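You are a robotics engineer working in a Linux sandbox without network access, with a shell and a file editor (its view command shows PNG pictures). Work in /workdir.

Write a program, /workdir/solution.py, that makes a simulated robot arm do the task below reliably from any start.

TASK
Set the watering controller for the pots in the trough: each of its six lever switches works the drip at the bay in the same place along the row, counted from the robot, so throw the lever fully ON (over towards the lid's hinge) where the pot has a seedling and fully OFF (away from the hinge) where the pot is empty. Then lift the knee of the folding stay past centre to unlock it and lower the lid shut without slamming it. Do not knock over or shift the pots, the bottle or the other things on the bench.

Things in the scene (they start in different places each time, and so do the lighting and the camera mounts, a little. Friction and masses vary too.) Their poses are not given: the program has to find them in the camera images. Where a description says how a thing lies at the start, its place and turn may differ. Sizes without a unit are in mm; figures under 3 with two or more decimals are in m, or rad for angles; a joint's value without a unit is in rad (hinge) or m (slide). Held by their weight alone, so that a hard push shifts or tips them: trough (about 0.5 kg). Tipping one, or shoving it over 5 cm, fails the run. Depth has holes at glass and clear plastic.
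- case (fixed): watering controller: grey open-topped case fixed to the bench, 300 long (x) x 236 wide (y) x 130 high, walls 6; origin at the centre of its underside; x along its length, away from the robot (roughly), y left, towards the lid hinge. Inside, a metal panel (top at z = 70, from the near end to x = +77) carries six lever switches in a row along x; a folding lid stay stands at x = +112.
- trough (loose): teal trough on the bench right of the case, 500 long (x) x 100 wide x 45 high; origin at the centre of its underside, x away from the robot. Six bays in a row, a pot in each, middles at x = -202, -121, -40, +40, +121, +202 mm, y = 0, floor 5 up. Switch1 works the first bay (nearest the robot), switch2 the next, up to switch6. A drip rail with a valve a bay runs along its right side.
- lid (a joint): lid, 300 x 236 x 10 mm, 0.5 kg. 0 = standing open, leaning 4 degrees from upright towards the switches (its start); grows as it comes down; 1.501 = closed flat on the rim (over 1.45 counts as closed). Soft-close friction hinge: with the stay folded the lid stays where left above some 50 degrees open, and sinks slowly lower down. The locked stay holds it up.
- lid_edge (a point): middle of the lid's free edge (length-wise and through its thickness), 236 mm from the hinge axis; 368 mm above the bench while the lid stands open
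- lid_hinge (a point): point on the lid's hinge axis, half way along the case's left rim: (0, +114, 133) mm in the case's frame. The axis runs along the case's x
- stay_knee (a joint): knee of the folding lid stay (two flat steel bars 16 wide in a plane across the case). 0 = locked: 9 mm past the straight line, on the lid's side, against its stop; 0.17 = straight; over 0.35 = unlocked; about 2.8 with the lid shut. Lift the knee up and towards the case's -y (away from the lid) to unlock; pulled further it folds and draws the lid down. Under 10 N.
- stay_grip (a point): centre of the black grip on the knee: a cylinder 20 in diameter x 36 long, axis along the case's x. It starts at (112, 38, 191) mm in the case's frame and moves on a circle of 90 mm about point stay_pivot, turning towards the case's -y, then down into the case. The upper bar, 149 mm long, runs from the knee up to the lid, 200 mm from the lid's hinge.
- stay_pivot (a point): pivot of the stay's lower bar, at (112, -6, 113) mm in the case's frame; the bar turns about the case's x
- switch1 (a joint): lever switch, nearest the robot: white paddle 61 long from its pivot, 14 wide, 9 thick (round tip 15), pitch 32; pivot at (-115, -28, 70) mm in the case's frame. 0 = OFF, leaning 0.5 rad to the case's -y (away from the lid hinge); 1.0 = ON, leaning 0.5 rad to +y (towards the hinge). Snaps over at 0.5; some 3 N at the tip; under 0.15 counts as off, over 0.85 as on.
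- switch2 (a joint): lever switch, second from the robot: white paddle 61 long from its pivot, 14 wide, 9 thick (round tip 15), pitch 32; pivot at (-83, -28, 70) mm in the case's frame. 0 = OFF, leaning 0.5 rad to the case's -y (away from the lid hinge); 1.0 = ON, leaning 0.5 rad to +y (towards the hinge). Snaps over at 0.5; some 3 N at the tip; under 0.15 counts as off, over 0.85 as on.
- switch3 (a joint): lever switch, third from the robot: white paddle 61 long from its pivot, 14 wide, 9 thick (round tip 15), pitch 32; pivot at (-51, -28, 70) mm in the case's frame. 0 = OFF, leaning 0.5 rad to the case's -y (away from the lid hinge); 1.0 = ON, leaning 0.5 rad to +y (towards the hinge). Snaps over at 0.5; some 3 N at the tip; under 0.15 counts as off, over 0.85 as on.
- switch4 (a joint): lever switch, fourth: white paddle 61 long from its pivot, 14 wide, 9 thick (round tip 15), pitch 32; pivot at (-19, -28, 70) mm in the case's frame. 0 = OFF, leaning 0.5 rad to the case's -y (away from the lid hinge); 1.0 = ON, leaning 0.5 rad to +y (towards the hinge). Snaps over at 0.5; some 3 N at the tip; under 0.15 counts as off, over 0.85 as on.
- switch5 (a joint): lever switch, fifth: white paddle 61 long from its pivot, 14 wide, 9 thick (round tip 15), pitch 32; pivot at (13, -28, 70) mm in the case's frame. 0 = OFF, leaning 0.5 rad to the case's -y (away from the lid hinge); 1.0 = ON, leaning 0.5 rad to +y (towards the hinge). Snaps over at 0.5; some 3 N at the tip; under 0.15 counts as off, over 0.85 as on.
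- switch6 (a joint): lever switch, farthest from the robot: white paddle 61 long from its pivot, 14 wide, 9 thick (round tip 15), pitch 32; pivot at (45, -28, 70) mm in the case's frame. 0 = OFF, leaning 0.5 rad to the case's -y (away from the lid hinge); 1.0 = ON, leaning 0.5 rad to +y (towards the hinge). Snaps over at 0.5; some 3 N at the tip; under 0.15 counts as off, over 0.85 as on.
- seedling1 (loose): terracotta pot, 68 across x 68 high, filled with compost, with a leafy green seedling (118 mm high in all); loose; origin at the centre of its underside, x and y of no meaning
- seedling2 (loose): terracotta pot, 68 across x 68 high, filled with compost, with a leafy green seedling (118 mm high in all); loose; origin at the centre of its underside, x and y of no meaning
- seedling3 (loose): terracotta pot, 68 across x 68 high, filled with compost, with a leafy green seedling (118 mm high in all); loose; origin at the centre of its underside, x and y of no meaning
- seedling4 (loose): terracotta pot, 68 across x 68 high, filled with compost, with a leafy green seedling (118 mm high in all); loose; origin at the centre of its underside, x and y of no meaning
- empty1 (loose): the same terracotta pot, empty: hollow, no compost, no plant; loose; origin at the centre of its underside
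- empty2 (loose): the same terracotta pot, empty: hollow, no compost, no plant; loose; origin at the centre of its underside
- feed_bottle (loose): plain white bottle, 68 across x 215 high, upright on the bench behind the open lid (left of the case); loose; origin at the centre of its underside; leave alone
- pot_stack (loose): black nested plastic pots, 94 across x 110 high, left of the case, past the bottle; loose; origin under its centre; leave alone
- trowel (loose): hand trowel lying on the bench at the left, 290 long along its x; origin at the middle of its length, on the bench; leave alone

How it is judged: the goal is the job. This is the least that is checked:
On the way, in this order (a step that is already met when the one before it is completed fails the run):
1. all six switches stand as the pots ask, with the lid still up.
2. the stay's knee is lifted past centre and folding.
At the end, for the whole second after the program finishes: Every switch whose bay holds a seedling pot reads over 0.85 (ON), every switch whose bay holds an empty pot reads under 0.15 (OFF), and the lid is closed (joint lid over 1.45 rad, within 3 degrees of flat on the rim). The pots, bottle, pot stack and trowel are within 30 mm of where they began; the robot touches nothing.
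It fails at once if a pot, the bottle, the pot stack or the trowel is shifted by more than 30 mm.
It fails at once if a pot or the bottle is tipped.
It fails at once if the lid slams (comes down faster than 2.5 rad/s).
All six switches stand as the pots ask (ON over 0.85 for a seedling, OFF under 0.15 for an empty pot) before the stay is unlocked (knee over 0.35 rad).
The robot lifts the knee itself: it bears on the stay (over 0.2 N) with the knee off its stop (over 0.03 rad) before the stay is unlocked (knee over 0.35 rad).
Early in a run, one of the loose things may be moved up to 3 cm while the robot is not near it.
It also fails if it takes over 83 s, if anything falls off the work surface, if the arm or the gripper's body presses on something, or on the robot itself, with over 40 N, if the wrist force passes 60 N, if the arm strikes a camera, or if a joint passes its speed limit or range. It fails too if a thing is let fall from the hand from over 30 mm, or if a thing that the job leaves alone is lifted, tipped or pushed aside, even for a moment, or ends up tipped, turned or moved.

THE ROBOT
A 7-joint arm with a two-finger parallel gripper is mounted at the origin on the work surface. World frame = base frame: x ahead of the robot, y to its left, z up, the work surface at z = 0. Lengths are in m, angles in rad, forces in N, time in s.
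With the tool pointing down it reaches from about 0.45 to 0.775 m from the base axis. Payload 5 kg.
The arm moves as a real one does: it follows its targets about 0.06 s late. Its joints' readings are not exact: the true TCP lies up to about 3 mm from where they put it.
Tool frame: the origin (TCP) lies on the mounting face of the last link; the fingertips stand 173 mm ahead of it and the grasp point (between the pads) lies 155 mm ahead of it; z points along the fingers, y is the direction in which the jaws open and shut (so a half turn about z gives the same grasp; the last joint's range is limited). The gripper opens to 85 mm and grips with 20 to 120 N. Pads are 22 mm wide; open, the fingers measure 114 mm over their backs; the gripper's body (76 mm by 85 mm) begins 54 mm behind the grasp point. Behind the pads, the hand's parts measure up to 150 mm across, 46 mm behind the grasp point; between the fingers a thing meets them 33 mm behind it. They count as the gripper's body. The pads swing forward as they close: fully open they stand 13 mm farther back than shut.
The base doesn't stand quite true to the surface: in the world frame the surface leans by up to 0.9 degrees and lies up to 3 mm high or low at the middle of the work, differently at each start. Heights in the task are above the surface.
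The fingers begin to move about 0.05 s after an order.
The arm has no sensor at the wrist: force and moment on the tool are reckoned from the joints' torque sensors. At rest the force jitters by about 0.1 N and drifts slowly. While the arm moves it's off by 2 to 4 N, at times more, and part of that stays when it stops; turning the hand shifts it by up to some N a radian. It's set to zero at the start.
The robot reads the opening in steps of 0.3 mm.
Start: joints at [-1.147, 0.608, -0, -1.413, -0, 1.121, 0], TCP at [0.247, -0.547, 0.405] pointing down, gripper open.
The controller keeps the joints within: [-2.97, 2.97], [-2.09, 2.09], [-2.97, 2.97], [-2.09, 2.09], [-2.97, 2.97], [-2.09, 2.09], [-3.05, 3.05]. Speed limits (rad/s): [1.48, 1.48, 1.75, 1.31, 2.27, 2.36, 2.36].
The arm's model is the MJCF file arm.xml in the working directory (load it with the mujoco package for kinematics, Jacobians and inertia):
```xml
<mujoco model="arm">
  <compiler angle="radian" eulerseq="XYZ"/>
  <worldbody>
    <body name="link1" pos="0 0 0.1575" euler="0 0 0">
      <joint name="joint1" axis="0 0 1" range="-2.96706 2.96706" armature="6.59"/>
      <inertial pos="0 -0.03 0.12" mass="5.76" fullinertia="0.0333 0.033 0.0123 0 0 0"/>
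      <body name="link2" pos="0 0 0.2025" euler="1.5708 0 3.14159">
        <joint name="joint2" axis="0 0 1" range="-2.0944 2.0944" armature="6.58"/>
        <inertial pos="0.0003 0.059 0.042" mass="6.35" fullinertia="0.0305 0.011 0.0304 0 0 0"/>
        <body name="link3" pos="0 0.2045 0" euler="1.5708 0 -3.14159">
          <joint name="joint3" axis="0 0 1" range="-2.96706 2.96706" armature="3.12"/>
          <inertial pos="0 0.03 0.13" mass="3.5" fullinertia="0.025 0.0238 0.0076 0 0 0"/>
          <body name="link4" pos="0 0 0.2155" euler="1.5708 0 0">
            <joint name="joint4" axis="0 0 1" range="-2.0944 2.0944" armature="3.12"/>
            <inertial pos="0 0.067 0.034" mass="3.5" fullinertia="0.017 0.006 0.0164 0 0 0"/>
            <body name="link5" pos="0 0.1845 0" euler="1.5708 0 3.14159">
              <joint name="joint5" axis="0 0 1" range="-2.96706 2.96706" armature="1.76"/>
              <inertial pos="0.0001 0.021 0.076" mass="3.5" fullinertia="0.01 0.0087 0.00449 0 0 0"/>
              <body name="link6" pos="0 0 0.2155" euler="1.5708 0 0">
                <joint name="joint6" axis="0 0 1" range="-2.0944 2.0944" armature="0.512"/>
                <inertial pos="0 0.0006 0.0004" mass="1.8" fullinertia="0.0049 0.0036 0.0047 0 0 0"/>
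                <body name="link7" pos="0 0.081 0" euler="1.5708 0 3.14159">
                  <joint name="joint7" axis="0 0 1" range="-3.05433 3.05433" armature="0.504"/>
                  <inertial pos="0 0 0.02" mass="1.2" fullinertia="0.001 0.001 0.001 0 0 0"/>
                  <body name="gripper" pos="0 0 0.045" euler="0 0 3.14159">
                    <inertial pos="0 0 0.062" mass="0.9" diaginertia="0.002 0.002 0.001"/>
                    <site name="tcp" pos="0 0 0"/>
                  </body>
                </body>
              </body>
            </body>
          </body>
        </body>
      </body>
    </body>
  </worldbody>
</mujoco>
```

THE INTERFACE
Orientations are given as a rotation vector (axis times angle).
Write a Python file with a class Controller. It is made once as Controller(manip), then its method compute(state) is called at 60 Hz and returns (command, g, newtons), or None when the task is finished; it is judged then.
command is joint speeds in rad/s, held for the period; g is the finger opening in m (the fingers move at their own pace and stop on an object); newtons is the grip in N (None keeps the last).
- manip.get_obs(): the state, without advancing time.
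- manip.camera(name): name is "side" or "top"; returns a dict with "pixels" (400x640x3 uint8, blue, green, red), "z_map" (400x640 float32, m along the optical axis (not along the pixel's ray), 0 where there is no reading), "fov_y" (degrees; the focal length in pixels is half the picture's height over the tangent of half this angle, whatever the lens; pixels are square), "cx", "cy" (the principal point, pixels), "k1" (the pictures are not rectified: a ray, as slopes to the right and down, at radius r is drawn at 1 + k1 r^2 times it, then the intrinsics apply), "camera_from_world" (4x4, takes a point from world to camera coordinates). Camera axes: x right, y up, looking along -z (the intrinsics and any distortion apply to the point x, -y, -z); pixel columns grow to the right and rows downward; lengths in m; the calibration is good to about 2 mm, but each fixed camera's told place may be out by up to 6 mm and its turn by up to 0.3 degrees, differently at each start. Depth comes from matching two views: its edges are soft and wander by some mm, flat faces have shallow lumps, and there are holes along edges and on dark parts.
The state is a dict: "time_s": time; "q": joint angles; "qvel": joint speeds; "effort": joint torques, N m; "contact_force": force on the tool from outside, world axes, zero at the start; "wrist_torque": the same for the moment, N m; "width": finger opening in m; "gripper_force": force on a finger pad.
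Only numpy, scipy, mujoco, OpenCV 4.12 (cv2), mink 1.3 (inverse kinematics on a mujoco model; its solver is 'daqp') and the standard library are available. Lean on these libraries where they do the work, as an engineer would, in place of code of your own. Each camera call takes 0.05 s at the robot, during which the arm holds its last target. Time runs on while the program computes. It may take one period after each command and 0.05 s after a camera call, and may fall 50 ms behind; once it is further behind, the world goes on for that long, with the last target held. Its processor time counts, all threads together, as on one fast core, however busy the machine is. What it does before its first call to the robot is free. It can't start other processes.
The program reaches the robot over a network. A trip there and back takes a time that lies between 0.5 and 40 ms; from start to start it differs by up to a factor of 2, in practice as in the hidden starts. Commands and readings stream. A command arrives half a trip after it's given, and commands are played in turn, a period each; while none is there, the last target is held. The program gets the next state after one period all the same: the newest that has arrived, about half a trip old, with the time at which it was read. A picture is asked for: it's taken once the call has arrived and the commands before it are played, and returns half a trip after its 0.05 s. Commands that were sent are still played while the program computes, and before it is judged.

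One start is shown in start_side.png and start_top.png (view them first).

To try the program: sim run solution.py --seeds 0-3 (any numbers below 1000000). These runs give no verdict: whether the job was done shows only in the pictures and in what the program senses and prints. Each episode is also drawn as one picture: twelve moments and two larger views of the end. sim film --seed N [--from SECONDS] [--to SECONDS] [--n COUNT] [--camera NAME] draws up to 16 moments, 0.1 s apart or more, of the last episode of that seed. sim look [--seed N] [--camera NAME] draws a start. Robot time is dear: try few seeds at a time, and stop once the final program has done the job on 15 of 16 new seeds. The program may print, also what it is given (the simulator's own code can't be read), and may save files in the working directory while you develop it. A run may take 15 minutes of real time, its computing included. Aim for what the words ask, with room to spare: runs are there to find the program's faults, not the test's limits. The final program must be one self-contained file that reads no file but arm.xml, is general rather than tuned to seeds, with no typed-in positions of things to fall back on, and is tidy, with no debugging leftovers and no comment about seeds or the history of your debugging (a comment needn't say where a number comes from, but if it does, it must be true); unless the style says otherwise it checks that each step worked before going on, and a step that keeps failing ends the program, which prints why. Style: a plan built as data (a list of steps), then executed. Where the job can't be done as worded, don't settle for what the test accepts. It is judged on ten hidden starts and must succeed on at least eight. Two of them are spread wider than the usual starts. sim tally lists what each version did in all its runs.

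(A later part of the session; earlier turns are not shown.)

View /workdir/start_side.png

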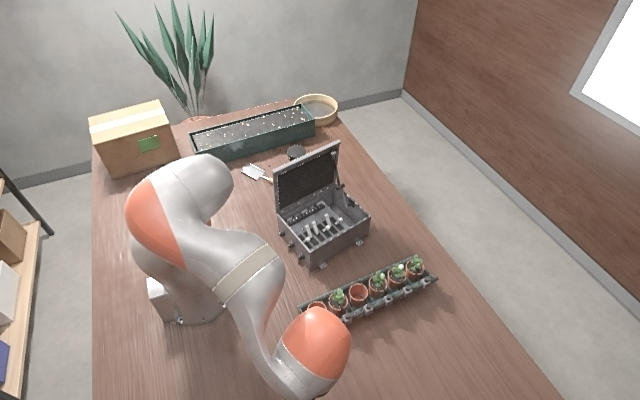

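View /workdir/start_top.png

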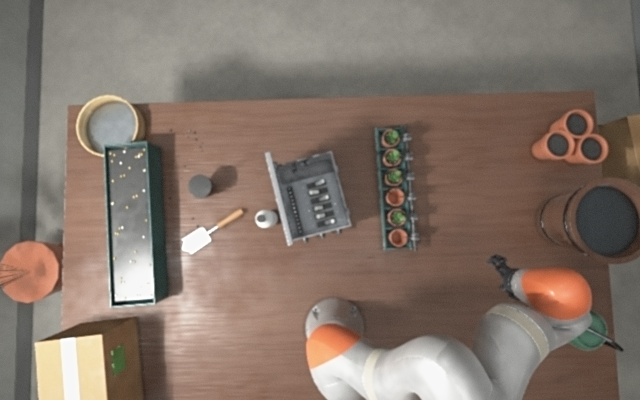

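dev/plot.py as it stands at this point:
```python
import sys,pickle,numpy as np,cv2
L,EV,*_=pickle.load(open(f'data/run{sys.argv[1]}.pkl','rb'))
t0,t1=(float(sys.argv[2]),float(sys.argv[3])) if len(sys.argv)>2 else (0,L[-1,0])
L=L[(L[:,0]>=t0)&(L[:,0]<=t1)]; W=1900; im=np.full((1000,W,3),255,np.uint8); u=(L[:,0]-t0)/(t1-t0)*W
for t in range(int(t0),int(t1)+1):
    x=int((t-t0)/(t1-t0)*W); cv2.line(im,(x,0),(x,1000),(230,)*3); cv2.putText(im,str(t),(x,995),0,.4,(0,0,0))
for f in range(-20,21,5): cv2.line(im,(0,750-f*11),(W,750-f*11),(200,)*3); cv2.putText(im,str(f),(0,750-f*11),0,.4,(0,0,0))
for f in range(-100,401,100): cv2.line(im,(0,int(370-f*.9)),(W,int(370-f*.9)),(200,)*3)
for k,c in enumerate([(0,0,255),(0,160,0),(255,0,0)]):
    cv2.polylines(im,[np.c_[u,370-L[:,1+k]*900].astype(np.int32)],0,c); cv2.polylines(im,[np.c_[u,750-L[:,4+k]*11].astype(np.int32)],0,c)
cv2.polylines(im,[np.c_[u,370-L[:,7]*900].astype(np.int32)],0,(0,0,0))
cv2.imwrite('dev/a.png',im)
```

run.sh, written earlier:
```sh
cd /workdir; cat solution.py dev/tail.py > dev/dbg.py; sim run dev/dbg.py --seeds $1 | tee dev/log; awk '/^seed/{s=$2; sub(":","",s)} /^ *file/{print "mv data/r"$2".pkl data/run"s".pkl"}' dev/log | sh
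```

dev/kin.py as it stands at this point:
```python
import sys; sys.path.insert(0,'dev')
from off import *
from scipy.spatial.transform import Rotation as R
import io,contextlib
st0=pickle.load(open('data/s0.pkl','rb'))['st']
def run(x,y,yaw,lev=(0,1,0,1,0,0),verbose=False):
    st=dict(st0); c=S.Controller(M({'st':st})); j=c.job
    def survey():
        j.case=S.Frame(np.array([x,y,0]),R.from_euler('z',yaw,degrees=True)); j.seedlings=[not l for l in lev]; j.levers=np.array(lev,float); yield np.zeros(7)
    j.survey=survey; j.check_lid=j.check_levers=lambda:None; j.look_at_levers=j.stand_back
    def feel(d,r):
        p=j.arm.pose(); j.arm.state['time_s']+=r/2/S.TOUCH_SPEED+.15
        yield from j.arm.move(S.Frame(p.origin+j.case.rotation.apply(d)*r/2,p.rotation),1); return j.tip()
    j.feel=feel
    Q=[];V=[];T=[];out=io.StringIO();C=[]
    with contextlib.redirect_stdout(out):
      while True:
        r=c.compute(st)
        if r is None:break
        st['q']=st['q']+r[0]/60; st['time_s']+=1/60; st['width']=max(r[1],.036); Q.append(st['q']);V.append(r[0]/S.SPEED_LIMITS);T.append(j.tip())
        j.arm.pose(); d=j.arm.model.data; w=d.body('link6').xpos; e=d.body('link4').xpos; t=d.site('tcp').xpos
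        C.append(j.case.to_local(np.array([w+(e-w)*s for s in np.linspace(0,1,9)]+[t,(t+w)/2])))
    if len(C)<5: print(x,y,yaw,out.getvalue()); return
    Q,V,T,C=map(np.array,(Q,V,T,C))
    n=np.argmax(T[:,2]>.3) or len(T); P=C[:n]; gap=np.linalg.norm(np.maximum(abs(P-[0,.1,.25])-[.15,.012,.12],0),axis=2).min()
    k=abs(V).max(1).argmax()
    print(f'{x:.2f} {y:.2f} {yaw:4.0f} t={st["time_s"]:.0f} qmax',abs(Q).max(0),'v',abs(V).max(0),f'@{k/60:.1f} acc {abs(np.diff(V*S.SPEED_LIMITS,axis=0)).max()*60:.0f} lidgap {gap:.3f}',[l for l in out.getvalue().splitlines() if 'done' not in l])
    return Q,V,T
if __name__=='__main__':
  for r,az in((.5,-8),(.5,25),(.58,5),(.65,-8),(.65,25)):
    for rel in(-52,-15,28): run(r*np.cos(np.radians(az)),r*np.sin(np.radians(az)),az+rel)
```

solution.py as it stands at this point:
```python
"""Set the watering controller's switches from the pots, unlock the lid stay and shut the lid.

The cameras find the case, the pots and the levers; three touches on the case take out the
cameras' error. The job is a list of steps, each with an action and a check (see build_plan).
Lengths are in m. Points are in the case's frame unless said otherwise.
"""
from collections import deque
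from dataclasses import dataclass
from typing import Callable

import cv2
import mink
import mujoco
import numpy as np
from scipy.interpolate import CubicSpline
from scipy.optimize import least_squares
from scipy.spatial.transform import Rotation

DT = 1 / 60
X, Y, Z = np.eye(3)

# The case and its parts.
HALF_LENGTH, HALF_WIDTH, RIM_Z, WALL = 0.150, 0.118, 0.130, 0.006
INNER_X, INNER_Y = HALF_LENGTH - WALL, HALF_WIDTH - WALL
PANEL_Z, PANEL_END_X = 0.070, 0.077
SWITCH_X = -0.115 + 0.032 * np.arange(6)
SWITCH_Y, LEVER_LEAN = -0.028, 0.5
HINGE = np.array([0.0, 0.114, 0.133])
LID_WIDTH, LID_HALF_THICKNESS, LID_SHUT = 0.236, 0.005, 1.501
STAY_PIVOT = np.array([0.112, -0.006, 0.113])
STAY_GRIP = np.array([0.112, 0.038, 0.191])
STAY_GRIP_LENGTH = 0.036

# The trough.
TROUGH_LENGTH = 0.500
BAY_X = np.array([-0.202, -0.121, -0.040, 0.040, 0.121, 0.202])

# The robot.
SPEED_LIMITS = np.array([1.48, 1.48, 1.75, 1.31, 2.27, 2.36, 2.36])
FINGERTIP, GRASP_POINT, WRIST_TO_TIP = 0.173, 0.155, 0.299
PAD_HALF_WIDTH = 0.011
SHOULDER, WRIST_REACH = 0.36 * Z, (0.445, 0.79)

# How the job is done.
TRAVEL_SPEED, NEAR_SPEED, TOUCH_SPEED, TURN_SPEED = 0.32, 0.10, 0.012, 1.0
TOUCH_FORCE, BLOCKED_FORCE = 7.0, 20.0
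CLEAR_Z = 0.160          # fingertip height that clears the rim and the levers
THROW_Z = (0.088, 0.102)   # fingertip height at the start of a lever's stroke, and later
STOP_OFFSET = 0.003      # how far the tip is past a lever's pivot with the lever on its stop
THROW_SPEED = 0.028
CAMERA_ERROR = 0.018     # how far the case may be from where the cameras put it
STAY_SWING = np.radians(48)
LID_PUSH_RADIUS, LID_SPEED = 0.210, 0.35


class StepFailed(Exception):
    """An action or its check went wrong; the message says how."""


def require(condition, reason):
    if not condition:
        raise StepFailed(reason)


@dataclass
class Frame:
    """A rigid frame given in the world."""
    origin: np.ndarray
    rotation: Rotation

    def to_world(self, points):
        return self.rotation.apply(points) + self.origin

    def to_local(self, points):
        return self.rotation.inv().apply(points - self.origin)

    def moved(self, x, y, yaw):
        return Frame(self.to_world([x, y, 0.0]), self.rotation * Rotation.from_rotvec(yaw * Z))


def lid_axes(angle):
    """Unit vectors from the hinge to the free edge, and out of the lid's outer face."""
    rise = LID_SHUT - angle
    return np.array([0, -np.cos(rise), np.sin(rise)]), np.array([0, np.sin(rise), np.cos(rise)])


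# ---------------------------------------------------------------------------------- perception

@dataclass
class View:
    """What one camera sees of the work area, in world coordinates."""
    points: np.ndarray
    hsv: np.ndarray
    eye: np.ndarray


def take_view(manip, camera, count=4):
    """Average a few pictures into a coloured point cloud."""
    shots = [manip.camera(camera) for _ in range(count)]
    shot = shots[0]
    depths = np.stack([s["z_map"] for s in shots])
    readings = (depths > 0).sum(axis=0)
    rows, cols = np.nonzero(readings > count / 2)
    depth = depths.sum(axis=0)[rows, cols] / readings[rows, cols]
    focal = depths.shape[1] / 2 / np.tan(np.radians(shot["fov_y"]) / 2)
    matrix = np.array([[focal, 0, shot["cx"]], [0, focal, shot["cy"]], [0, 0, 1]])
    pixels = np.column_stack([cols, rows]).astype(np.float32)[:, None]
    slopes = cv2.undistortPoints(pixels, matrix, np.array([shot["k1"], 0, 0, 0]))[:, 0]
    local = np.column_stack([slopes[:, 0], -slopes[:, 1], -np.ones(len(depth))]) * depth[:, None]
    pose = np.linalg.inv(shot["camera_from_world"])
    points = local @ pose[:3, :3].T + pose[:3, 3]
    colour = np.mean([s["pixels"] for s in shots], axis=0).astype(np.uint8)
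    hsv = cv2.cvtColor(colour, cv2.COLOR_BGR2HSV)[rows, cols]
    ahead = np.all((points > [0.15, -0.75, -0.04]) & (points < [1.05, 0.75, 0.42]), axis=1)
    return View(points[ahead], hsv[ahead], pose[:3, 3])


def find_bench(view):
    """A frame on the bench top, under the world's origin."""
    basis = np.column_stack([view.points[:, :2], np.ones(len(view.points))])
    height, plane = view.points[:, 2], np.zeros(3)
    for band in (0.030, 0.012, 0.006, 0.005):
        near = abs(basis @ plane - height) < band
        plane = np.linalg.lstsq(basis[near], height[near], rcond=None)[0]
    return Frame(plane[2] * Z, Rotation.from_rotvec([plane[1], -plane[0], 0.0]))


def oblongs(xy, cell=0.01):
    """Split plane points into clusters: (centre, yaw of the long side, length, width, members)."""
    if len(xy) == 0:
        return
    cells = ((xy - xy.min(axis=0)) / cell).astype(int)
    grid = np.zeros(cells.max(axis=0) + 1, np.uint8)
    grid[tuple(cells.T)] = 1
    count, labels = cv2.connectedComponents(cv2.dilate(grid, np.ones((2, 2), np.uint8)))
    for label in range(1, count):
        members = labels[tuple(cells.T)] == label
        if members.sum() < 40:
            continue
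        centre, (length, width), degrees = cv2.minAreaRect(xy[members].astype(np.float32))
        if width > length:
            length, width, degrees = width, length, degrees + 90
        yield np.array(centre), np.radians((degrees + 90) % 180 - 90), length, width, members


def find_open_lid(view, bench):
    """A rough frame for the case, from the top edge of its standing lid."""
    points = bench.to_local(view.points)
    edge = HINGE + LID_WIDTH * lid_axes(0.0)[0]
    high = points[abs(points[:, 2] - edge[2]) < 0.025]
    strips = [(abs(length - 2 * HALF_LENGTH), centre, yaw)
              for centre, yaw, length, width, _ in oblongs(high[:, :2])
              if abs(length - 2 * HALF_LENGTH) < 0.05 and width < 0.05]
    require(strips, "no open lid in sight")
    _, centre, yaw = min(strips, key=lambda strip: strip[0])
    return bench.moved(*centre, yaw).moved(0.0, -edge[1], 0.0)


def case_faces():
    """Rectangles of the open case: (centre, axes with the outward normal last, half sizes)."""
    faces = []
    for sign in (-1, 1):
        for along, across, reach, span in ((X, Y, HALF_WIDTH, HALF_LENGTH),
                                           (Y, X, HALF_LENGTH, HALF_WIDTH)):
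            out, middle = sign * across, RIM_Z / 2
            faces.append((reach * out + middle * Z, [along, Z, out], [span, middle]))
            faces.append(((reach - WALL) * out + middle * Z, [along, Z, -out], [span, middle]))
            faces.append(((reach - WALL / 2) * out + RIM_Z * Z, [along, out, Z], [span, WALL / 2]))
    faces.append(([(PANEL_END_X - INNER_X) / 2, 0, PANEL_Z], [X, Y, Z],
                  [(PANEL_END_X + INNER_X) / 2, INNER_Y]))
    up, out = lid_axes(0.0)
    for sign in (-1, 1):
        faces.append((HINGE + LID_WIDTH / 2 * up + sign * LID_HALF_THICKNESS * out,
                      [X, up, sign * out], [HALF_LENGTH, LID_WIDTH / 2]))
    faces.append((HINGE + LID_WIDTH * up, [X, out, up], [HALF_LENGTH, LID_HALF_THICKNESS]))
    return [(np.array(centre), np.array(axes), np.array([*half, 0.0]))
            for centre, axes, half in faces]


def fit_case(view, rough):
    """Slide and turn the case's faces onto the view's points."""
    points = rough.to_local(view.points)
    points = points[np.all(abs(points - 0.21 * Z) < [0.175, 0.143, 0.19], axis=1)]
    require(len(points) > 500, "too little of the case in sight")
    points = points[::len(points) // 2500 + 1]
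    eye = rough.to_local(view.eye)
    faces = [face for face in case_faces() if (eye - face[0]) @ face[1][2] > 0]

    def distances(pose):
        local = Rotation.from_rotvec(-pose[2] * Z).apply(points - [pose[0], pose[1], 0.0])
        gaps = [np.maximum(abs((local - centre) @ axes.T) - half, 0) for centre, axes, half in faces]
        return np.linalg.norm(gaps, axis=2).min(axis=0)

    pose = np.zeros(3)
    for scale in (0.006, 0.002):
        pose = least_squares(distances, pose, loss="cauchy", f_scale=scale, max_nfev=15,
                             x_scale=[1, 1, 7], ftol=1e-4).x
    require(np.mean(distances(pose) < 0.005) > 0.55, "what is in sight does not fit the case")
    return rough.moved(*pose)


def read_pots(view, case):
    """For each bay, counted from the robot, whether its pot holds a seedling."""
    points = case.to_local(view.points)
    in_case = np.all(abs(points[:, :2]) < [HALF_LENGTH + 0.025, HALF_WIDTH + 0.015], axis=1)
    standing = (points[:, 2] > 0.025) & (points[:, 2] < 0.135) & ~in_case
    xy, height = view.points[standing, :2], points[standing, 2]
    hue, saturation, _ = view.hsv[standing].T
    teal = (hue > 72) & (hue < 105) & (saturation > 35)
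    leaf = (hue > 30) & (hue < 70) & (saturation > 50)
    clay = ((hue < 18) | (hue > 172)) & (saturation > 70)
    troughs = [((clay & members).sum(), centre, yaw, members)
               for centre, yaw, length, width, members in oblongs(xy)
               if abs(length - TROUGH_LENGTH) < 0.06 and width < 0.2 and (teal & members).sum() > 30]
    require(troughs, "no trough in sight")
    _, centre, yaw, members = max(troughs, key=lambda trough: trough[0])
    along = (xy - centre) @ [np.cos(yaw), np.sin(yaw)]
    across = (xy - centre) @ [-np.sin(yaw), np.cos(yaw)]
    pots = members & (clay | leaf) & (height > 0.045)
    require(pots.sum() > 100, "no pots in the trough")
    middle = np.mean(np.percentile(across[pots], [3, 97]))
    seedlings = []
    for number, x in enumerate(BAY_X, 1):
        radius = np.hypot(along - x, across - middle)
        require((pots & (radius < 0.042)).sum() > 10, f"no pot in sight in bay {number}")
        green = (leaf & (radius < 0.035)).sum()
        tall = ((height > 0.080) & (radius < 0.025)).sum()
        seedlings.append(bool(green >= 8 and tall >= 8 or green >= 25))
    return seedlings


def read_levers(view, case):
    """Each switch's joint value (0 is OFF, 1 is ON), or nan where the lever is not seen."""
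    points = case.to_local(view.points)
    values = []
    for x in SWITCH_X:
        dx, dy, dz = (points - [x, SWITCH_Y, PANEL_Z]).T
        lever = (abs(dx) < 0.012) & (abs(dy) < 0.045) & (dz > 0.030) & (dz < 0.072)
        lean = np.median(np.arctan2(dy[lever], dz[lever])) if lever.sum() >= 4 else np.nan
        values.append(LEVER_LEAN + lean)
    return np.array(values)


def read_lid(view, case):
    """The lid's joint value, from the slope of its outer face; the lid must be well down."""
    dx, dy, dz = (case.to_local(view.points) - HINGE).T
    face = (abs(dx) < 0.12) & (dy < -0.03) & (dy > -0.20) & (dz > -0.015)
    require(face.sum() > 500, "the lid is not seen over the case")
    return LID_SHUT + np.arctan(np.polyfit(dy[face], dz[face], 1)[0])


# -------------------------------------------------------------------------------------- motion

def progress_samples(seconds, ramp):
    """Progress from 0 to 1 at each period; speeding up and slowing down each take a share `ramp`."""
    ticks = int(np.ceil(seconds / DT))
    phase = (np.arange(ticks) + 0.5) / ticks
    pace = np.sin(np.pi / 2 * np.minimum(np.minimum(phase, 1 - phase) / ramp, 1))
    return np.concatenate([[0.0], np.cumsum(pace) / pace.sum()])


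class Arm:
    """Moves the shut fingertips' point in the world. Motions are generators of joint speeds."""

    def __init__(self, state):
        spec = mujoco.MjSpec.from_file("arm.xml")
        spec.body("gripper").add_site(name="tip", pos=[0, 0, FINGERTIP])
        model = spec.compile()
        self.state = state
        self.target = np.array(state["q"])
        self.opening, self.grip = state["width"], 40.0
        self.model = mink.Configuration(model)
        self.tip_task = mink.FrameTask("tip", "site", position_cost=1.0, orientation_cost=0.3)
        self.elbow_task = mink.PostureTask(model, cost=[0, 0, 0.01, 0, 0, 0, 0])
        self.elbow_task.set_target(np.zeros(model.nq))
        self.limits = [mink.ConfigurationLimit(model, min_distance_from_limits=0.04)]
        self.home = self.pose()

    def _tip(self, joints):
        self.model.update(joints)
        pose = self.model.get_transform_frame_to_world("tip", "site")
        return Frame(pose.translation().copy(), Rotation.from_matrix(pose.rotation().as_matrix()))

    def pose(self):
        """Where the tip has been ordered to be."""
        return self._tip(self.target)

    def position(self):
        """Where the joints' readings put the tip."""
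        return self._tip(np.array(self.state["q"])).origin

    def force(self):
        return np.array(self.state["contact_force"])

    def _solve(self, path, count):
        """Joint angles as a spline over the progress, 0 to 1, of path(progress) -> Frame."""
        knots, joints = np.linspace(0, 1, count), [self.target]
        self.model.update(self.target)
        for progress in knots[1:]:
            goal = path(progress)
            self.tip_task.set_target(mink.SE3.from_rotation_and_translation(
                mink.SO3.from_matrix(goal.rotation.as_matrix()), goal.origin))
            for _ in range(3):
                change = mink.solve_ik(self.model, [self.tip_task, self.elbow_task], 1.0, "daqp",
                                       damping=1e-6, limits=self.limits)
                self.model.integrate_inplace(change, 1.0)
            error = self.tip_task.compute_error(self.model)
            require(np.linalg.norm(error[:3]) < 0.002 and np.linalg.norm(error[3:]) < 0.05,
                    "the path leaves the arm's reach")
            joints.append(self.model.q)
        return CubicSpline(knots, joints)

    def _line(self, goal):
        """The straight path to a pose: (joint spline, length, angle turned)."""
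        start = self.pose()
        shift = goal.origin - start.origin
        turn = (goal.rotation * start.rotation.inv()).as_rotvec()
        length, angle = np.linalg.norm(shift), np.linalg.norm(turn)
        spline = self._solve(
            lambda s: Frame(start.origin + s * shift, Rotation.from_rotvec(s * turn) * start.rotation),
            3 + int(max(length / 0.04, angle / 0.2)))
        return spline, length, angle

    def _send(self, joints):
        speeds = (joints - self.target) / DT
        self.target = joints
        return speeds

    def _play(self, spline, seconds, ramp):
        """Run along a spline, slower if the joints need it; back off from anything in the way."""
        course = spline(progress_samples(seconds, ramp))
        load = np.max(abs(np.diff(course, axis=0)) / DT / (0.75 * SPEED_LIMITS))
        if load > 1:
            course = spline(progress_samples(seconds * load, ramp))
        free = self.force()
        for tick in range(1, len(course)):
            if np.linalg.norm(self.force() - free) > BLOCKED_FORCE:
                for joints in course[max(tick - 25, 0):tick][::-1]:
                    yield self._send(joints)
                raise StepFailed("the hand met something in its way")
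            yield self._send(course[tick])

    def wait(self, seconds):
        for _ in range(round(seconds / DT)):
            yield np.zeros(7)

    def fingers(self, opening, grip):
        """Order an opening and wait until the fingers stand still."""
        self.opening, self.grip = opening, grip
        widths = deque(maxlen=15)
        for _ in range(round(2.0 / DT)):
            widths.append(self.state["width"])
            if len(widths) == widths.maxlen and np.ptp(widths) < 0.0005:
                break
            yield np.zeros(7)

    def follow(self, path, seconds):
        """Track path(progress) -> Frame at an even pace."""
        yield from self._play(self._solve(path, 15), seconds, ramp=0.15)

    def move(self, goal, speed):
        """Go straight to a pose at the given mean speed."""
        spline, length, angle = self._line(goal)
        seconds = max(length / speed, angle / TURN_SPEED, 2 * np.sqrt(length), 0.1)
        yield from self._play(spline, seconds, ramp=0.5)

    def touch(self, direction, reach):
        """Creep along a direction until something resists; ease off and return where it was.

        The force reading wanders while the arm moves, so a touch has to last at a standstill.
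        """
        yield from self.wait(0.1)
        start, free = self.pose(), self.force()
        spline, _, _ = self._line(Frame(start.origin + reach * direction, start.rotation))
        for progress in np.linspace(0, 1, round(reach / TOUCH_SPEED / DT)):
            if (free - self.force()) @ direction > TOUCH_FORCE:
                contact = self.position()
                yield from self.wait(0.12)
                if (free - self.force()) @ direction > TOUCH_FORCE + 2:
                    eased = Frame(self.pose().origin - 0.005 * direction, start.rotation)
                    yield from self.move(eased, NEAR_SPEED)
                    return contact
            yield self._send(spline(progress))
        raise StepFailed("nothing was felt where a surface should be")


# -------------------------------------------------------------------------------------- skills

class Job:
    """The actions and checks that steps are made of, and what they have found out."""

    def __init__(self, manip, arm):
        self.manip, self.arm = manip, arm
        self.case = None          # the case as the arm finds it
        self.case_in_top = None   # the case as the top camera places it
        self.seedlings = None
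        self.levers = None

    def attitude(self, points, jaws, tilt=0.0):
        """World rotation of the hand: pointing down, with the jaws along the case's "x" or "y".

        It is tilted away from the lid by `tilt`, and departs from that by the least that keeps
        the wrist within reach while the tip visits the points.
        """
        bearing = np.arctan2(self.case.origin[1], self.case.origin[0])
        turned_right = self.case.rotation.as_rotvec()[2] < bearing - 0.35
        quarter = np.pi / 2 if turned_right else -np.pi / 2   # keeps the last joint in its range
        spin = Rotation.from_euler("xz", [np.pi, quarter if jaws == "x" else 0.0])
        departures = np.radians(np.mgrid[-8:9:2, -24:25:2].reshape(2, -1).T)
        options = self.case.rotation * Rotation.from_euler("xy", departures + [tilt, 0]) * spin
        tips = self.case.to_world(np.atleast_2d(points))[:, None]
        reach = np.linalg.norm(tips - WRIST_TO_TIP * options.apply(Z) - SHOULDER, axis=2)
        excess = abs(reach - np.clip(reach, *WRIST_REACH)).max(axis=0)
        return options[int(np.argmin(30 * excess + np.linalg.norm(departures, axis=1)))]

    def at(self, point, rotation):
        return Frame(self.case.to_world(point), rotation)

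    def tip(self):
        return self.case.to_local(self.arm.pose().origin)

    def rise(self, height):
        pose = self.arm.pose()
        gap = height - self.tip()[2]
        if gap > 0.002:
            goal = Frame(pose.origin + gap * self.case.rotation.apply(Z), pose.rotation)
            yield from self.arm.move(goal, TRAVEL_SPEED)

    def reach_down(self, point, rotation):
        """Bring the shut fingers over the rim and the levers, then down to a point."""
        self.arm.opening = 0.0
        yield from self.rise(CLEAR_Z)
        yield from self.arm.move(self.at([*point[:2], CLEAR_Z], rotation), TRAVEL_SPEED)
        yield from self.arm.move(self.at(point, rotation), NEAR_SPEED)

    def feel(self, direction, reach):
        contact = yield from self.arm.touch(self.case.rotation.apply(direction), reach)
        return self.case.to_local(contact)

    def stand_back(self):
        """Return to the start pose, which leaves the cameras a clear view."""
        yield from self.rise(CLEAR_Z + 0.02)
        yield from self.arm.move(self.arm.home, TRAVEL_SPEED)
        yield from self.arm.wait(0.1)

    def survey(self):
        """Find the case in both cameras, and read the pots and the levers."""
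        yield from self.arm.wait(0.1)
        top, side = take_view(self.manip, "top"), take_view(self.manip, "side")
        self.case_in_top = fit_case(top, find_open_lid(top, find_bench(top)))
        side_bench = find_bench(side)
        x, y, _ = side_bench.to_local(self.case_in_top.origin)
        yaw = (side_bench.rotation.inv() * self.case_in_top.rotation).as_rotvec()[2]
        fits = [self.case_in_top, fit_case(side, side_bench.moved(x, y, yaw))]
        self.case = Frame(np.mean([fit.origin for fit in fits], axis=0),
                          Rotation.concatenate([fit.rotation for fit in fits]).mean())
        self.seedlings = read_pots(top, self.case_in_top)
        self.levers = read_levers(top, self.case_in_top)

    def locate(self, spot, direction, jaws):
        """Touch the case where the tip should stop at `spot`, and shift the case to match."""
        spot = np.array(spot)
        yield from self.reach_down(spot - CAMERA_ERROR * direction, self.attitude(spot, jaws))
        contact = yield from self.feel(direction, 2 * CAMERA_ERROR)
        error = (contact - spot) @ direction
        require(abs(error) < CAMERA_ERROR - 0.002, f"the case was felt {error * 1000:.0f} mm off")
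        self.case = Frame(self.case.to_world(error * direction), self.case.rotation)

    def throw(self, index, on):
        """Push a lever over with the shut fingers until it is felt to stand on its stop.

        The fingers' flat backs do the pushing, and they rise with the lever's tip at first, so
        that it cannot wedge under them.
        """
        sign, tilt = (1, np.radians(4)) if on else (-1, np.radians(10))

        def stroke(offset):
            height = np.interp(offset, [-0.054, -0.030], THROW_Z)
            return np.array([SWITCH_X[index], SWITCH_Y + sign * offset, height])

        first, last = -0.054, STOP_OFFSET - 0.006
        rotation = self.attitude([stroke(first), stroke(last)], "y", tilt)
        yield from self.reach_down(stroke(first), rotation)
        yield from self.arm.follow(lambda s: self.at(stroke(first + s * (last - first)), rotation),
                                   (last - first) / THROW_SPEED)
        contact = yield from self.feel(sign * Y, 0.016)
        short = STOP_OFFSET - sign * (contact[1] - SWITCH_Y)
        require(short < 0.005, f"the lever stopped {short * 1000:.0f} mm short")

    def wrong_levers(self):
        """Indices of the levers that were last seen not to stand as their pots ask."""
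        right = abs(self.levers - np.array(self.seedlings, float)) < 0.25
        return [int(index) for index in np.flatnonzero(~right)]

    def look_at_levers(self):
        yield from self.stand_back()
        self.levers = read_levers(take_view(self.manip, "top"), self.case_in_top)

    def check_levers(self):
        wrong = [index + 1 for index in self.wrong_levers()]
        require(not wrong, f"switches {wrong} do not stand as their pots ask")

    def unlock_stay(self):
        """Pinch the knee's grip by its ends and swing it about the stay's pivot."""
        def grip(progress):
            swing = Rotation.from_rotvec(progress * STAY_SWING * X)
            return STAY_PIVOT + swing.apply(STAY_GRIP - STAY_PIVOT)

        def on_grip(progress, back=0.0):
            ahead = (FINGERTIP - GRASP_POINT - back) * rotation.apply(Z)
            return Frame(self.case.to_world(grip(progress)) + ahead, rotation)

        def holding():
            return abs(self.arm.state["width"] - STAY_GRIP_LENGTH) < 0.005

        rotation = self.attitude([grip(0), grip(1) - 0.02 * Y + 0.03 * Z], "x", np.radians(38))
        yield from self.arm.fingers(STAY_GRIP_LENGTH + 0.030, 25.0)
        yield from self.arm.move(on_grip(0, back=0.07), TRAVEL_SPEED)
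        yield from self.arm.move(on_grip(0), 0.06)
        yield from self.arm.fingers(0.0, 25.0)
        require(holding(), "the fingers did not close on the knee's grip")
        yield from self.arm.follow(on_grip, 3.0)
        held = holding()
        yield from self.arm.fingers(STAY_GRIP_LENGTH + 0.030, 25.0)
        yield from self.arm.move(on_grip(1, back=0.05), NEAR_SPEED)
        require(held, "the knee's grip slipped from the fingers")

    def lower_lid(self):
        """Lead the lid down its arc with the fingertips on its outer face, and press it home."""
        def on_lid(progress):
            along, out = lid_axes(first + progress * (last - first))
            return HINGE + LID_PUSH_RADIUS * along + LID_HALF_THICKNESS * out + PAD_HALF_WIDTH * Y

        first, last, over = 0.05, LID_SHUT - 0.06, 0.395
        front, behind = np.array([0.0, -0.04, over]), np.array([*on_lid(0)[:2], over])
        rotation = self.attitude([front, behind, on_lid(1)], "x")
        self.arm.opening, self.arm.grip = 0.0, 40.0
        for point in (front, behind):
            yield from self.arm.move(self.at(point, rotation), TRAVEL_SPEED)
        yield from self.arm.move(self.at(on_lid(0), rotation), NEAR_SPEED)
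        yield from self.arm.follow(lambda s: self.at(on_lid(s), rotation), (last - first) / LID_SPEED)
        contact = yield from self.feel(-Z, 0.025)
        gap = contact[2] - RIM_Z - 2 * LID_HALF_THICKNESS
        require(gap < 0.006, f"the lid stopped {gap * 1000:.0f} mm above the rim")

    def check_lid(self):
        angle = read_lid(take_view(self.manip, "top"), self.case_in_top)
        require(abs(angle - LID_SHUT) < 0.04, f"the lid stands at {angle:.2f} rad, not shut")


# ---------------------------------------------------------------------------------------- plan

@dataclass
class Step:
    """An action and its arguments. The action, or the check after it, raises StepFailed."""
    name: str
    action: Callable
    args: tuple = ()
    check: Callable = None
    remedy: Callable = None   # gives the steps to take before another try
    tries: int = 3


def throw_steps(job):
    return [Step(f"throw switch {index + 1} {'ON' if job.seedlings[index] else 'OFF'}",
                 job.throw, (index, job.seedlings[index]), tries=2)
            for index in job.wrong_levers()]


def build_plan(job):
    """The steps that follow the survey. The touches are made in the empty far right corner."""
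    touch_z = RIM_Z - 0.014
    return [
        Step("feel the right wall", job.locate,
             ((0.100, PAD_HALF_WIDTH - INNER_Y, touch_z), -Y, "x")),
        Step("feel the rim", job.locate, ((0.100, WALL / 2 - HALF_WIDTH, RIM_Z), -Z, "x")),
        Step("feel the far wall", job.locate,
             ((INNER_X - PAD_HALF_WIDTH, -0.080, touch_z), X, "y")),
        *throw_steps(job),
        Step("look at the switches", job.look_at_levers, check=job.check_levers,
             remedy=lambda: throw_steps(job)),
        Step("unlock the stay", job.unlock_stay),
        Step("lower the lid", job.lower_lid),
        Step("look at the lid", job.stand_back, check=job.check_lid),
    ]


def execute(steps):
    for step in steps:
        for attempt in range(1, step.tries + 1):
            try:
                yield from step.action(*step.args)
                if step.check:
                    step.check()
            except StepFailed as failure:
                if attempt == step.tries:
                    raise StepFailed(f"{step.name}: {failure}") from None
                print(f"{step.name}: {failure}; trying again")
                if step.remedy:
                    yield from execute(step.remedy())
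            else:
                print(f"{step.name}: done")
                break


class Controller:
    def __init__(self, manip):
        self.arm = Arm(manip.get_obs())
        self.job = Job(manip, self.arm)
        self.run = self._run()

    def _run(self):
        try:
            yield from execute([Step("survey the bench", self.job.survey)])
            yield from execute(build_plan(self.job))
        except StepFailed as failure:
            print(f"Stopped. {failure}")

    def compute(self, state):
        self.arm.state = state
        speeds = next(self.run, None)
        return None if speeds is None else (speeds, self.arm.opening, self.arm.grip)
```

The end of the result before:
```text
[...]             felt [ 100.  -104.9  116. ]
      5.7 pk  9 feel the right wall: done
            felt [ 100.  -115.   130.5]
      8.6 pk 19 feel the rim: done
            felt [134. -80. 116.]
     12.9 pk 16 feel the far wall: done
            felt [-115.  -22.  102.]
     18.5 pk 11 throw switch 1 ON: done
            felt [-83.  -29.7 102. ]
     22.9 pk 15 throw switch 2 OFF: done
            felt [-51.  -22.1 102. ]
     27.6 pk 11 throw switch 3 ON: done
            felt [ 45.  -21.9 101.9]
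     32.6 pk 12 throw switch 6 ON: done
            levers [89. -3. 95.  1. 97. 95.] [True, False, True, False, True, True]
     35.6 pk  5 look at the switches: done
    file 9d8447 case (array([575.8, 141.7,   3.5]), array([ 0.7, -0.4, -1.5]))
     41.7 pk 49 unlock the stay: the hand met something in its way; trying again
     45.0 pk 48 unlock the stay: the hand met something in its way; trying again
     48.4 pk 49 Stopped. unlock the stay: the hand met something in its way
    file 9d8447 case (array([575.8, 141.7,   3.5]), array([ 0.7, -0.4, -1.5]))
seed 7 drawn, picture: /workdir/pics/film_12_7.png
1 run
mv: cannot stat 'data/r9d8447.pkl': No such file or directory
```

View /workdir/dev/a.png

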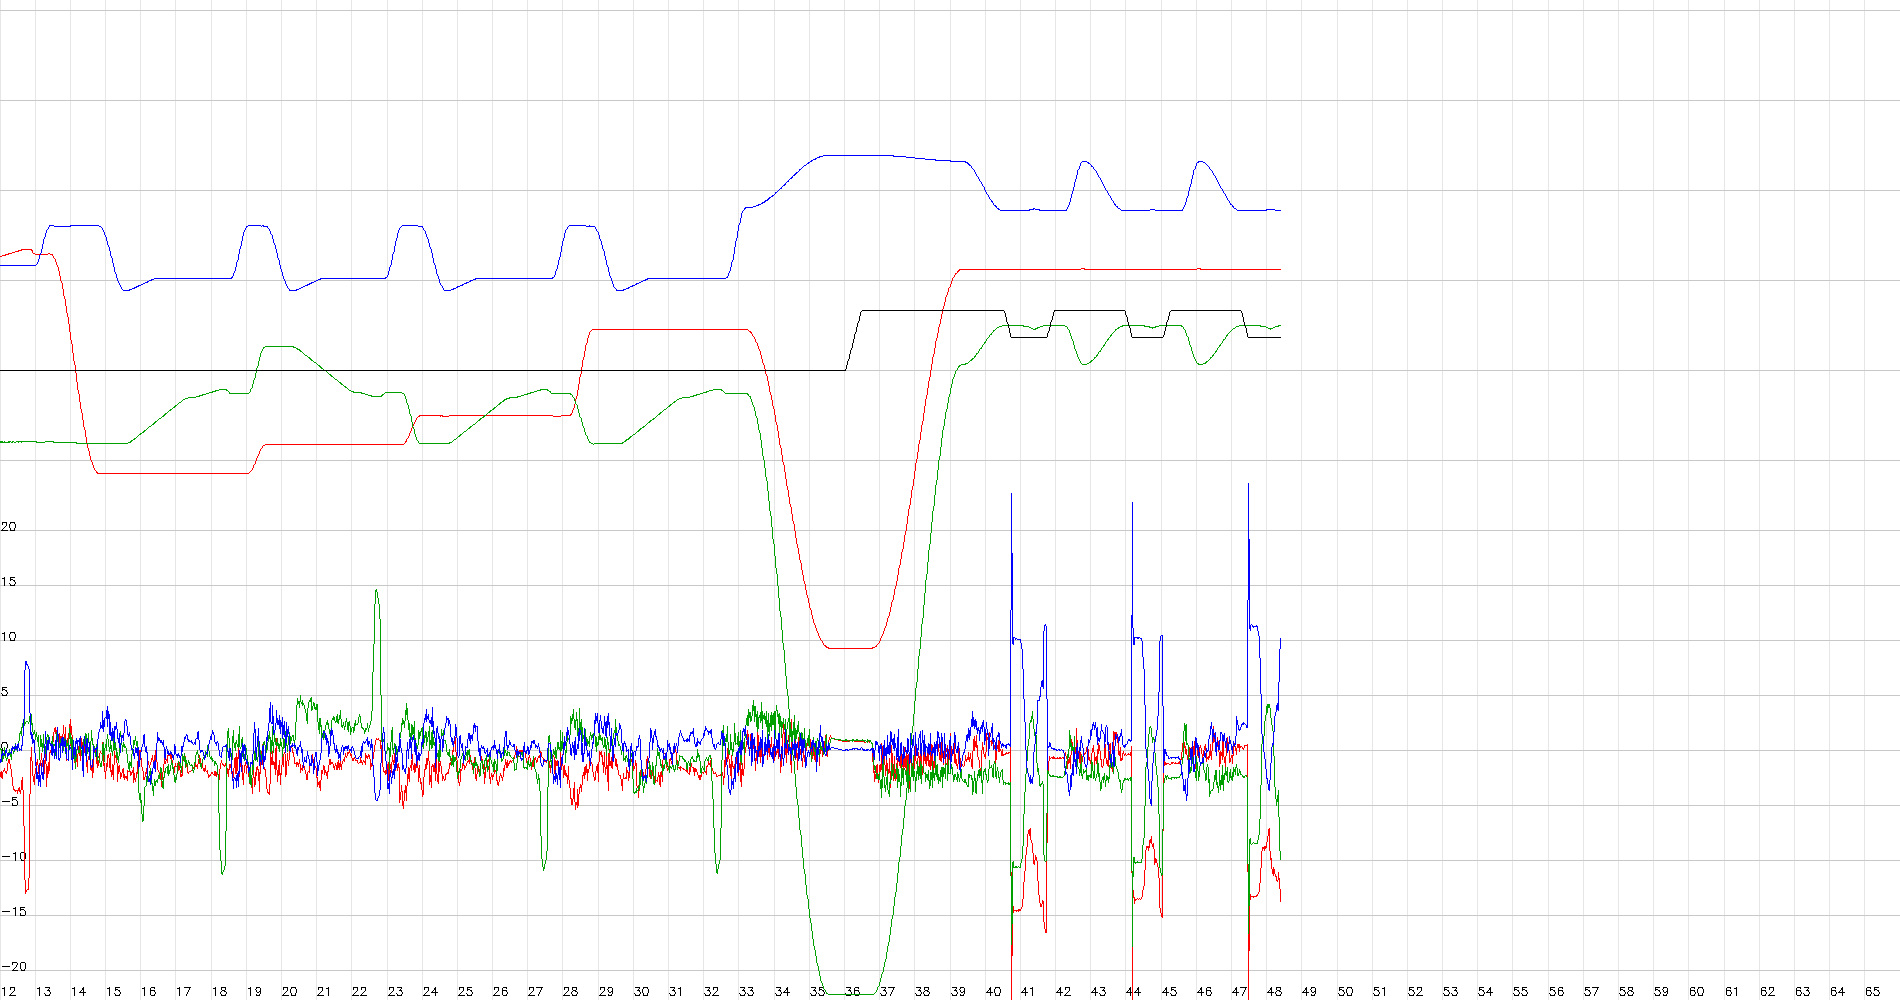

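```bash
cd /workdir; python - <<'E'
s=open('solution.py').read()
def rep(a,b):
    global s
    assert a in s,a
    s=s.replace(a,b)
a=s.index('    def _line('); b=s.index('    def _send(')
s=s[:a]+'''    def _line(self, goal):
        """The way to a pose: (joint spline, length, angle turned).

        A short way is straight. A long one curves about the base, which a chord would come too near.
        """
        start = self.pose()
        turn = (goal.rotation * start.rotation.inv()).as_rotvec()
        length, angle = np.linalg.norm(goal.origin - start.origin), np.linalg.norm(turn)
        sweep = (bearing(goal.origin) - bearing(start.origin)) * Z * (length > 0.35)
        shift = Rotation.from_rotvec(-sweep).apply(goal.origin) - start.origin

        def path(progress):
            return Frame(Rotation.from_rotvec(progress * sweep).apply(start.origin + progress * shift),
                         Rotation.from_rotvec(progress * turn) * start.rotation)

        return self._solve(path, 3 + int(max(length / 0.04, angle / 0.2))), length, angle

'''+s[b:]
rep('def lid_axes(','''def bearing(point):
    return np.arctan2(point[1], point[0])


def lid_axes(''')
rep('''        bearing = np.arctan2(self.case.origin[1], self.case.origin[0])
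        turned_right = self.case.rotation.as_rotvec()[2] < bearing - 0.35''','''        turned_right = self.case.rotation.as_rotvec()[2] < bearing(self.case.origin) - 0.35''')
rep('"""Go straight to a pose at','"""Go to a pose at')
rep('''    def follow(self''','''    def pinch(self, size):
        """Close gently on a fixed thing, then give way until the hand is centred on it."""
        yield from self.wait(0.15)
        free = self.force()
        for opening in np.linspace(size + 0.012, size - 0.008, 50):
            self.opening = opening
            yield np.zeros(7)
        yield from self.fingers(0.0)
        for _ in range(6):
            load, pose = self.force() - free, self.pose()
            if np.linalg.norm(load) < 5.0:
                break
            yield from self.move(Frame(pose.origin + GIVE * load, pose.rotation), NEAR_SPEED)
            yield from self.wait(0.12)

    def follow(self''')
rep('''def fingers(self, opening, grip):''','def fingers(self, opening):')
rep('self.opening, self.grip = opening, grip','self.opening = opening')
rep('self.opening, self.grip = state["width"], 40.0','self.opening = state["width"]')
rep('self.arm.opening, self.arm.grip = 0.0, 40.0','self.arm.opening = 0.0')
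rep('self.arm.opening, self.arm.grip)','self.arm.opening, GRIP_FORCE)')
rep('TOUCH_FORCE, BLOCKED_FORCE = 7.0, 20.0','TOUCH_FORCE, BLOCKED_FORCE, GRIP_FORCE = 7.0, 22.0, 25.0\nGIVE = 5e-5              # m that the hand gives way for each N while it centres itself')
rep('0.030, 25.0)','0.030)')
rep('''        yield from self.arm.fingers(0.0, 25.0)
''','''        yield from self.arm.pinch(STAY_GRIP_LENGTH)
''')
rep('''        yield from self.arm.follow(on_grip, 3.0)
''','''        centring = self.arm.pose().origin - on_grip(0).origin
        self.case = Frame(self.case.origin + centring, self.case.rotation)
        yield from self.arm.follow(on_grip, 3.0)
''')
rep('''        sign, tilt = (1, np.radians(4)) if on else (-1, np.radians(10))
''','''        sign, tilt, at_stop = THROW_ON if on else THROW_OFF
''')
rep('STOP_OFFSET - ','at_stop - ')
rep("STOP_OFFSET = 0.003      # how far the tip is past a lever's pivot with the lever on its stop\n","""# Direction along y, the hand's tilt, and how far the tip is past the pivot at the lever's stop.
THROW_ON, THROW_OFF = (1, np.radians(4), 0.005), (-1, np.radians(10), 0.002)
""")
open('solution.py','w').write(s)
E
sed -i "s/    def feel(d,r):/    def pinch(w):\n        j.arm.opening=0; yield from j.arm.wait(1.8)\n    j.arm.pinch=pinch\n    def feel(d,r):/" dev/kin.py
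python dev/kin.py | cut -c1-200;  sh dev/run.sh 7; python dev/plot.py 7 38 62
```

View /workdir/dev/a.png

```text
0.50 -0.07  -60 t=60 qmax [1.15 0.65 0.   2.01 1.08 1.47 2.  ] v [0.6  0.39 0.   0.59 0.63 0.41 0.75] @40.8 acc 5 lidgap 0.068 []
0.50 -0.07  -23 t=60 qmax [1.15 0.79 0.   2.   0.79 1.42 2.02] v [0.6  0.6  0.   0.65 0.55 0.22 0.75] @47.9 acc 4 lidgap 0.092 []
0.50 -0.07   20 t=60 qmax [1.15 0.99 0.   2.   0.54 1.69 1.28] v [0.6  0.76 0.   0.72 0.35 0.24 0.64] @41.3 acc 4 lidgap 0.092 []
0.45 0.21  -27 t=63 qmax [1.15 0.65 0.   2.01 1.08 1.47 2.  ] v [0.69 0.39 0.   0.59 0.63 0.41 0.75] @42.9 acc 5 lidgap 0.068 []
0.45 0.21   10 t=63 qmax [1.15 0.79 0.   2.   0.79 1.43 2.02] v [0.67 0.6  0.   0.65 0.55 0.22 0.64] @50.8 acc 4 lidgap 0.092 []
0.45 0.21   53 t=64 qmax [1.15 0.99 0.   2.   0.54 1.69 1.28] v [0.64 0.76 0.   0.72 0.35 0.23 0.64] @43.8 acc 4 lidgap 0.092 []
0.58 0.05  -47 t=61 qmax [1.15 0.79 0.   1.99 0.99 1.59 1.83] v [0.63 0.43 0.   0.75 0.66 0.48 0.75] @42.9 acc 6 lidgap 0.092 []
0.58 0.05  -10 t=62 qmax [1.15 0.96 0.   1.99 0.75 1.51 2.  ] v [0.61 0.55 0.   0.75 0.54 0.21 0.64] @7.7 acc 5 lidgap 0.092 []
0.58 0.05   33 t=63 qmax [1.15 1.16 0.   1.81 0.57 1.75 1.25] v [0.58 0.7  0.   0.75 0.37 0.22 0.64] @42.9 acc 6 lidgap 0.092 []
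0.64 -0.09  -60 t=61 qmax [1.15 0.93 0.   1.83 0.9  1.66 1.68] v [0.59 0.39 0.   0.75 0.71 0.51 0.76] @41.1 acc 7 lidgap 0.092 []
0.64 -0.09  -23 t=61 qmax [1.15 1.15 0.   1.78 0.71 1.64 1.98] v [0.57 0.54 0.   0.75 0.52 0.25 0.69] @7.5 acc 7 lidgap 0.092 []
0.64 -0.09   20 t=62 qmax [1.15 1.23 0.   1.58 0.68 1.6  1.24] v [0.53 0.53 0.   0.75 0.49 0.18 0.65] @7.7 acc 8 lidgap 0.092 []
0.59 0.27  -27 t=64 qmax [1.15 0.93 0.   1.83 0.9  1.66 1.68] v [0.63 0.39 0.   0.75 0.71 0.51 0.76] @43.9 acc 7 lidgap 0.092 []
0.59 0.27   10 t=65 qmax [1.15 1.15 0.   1.78 0.71 1.64 1.98] v [0.6  0.54 0.   0.75 0.52 0.2  0.64] @8.4 acc 7 lidgap 0.092 []
0.59 0.27   53 t=66 qmax [1.15 1.23 0.   1.58 0.68 1.6  1.24] v [0.57 0.53 0.   0.75 0.49 0.18 0.65] @8.6 acc 8 lidgap 0.092 []
seed 7: ran (57.13 s, 0.22 s of it while the program computed)
  peaks (forces smoothed over 0.04 s; joint_speed as a share of its limit): {'wrist_N': 20.21, 'joint_speed': 0.75}
  printed:
            levers [-4. 92. 44.  3. 98.  2.] [True, False, True, False, True, True]
      0.1 pk  0 survey the bench: done
            felt [ 100.  -104.8  116. ]
      5.6 pk  9 feel the right wall: done
            felt [ 100.  -115.   130.5]
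      8.4 pk 20 feel the rim: done
            felt [134. -80. 116.]
     12.8 pk 16 feel the far wall: done
            felt [-115.   -22.   101.9]
     18.3 pk 13 throw switch 1 ON: done
            felt [-83.1 -29.9 102. ]
     22.7 pk 15 throw switch 2 OFF: done
            felt [-51.  -22.1 102. ]
     27.4 pk 11 throw switch 3 ON: done
            felt [ 45.  -21.9 101.9]
     32.3 pk 12 throw switch 6 ON: done
            levers [89. -2. 95. -1. 97. 94.] [True, False, True, False, True, True]
     35.4 pk  5 look at the switches: done
     45.6 pk 23 unlock the stay: done
            felt [  0.  -84.3 142.5]
     52.9 pk 24 lower the lid: done
            lid 1.497
     55.5 pk  5 look at the lid: done
    file e132ac case (array([575. , 141.3,   3.8]), array([ 0.7, -0.4, -1.5]))
seed 7 drawn, picture: /workdir/pics/film_13_7.png
1 run
```

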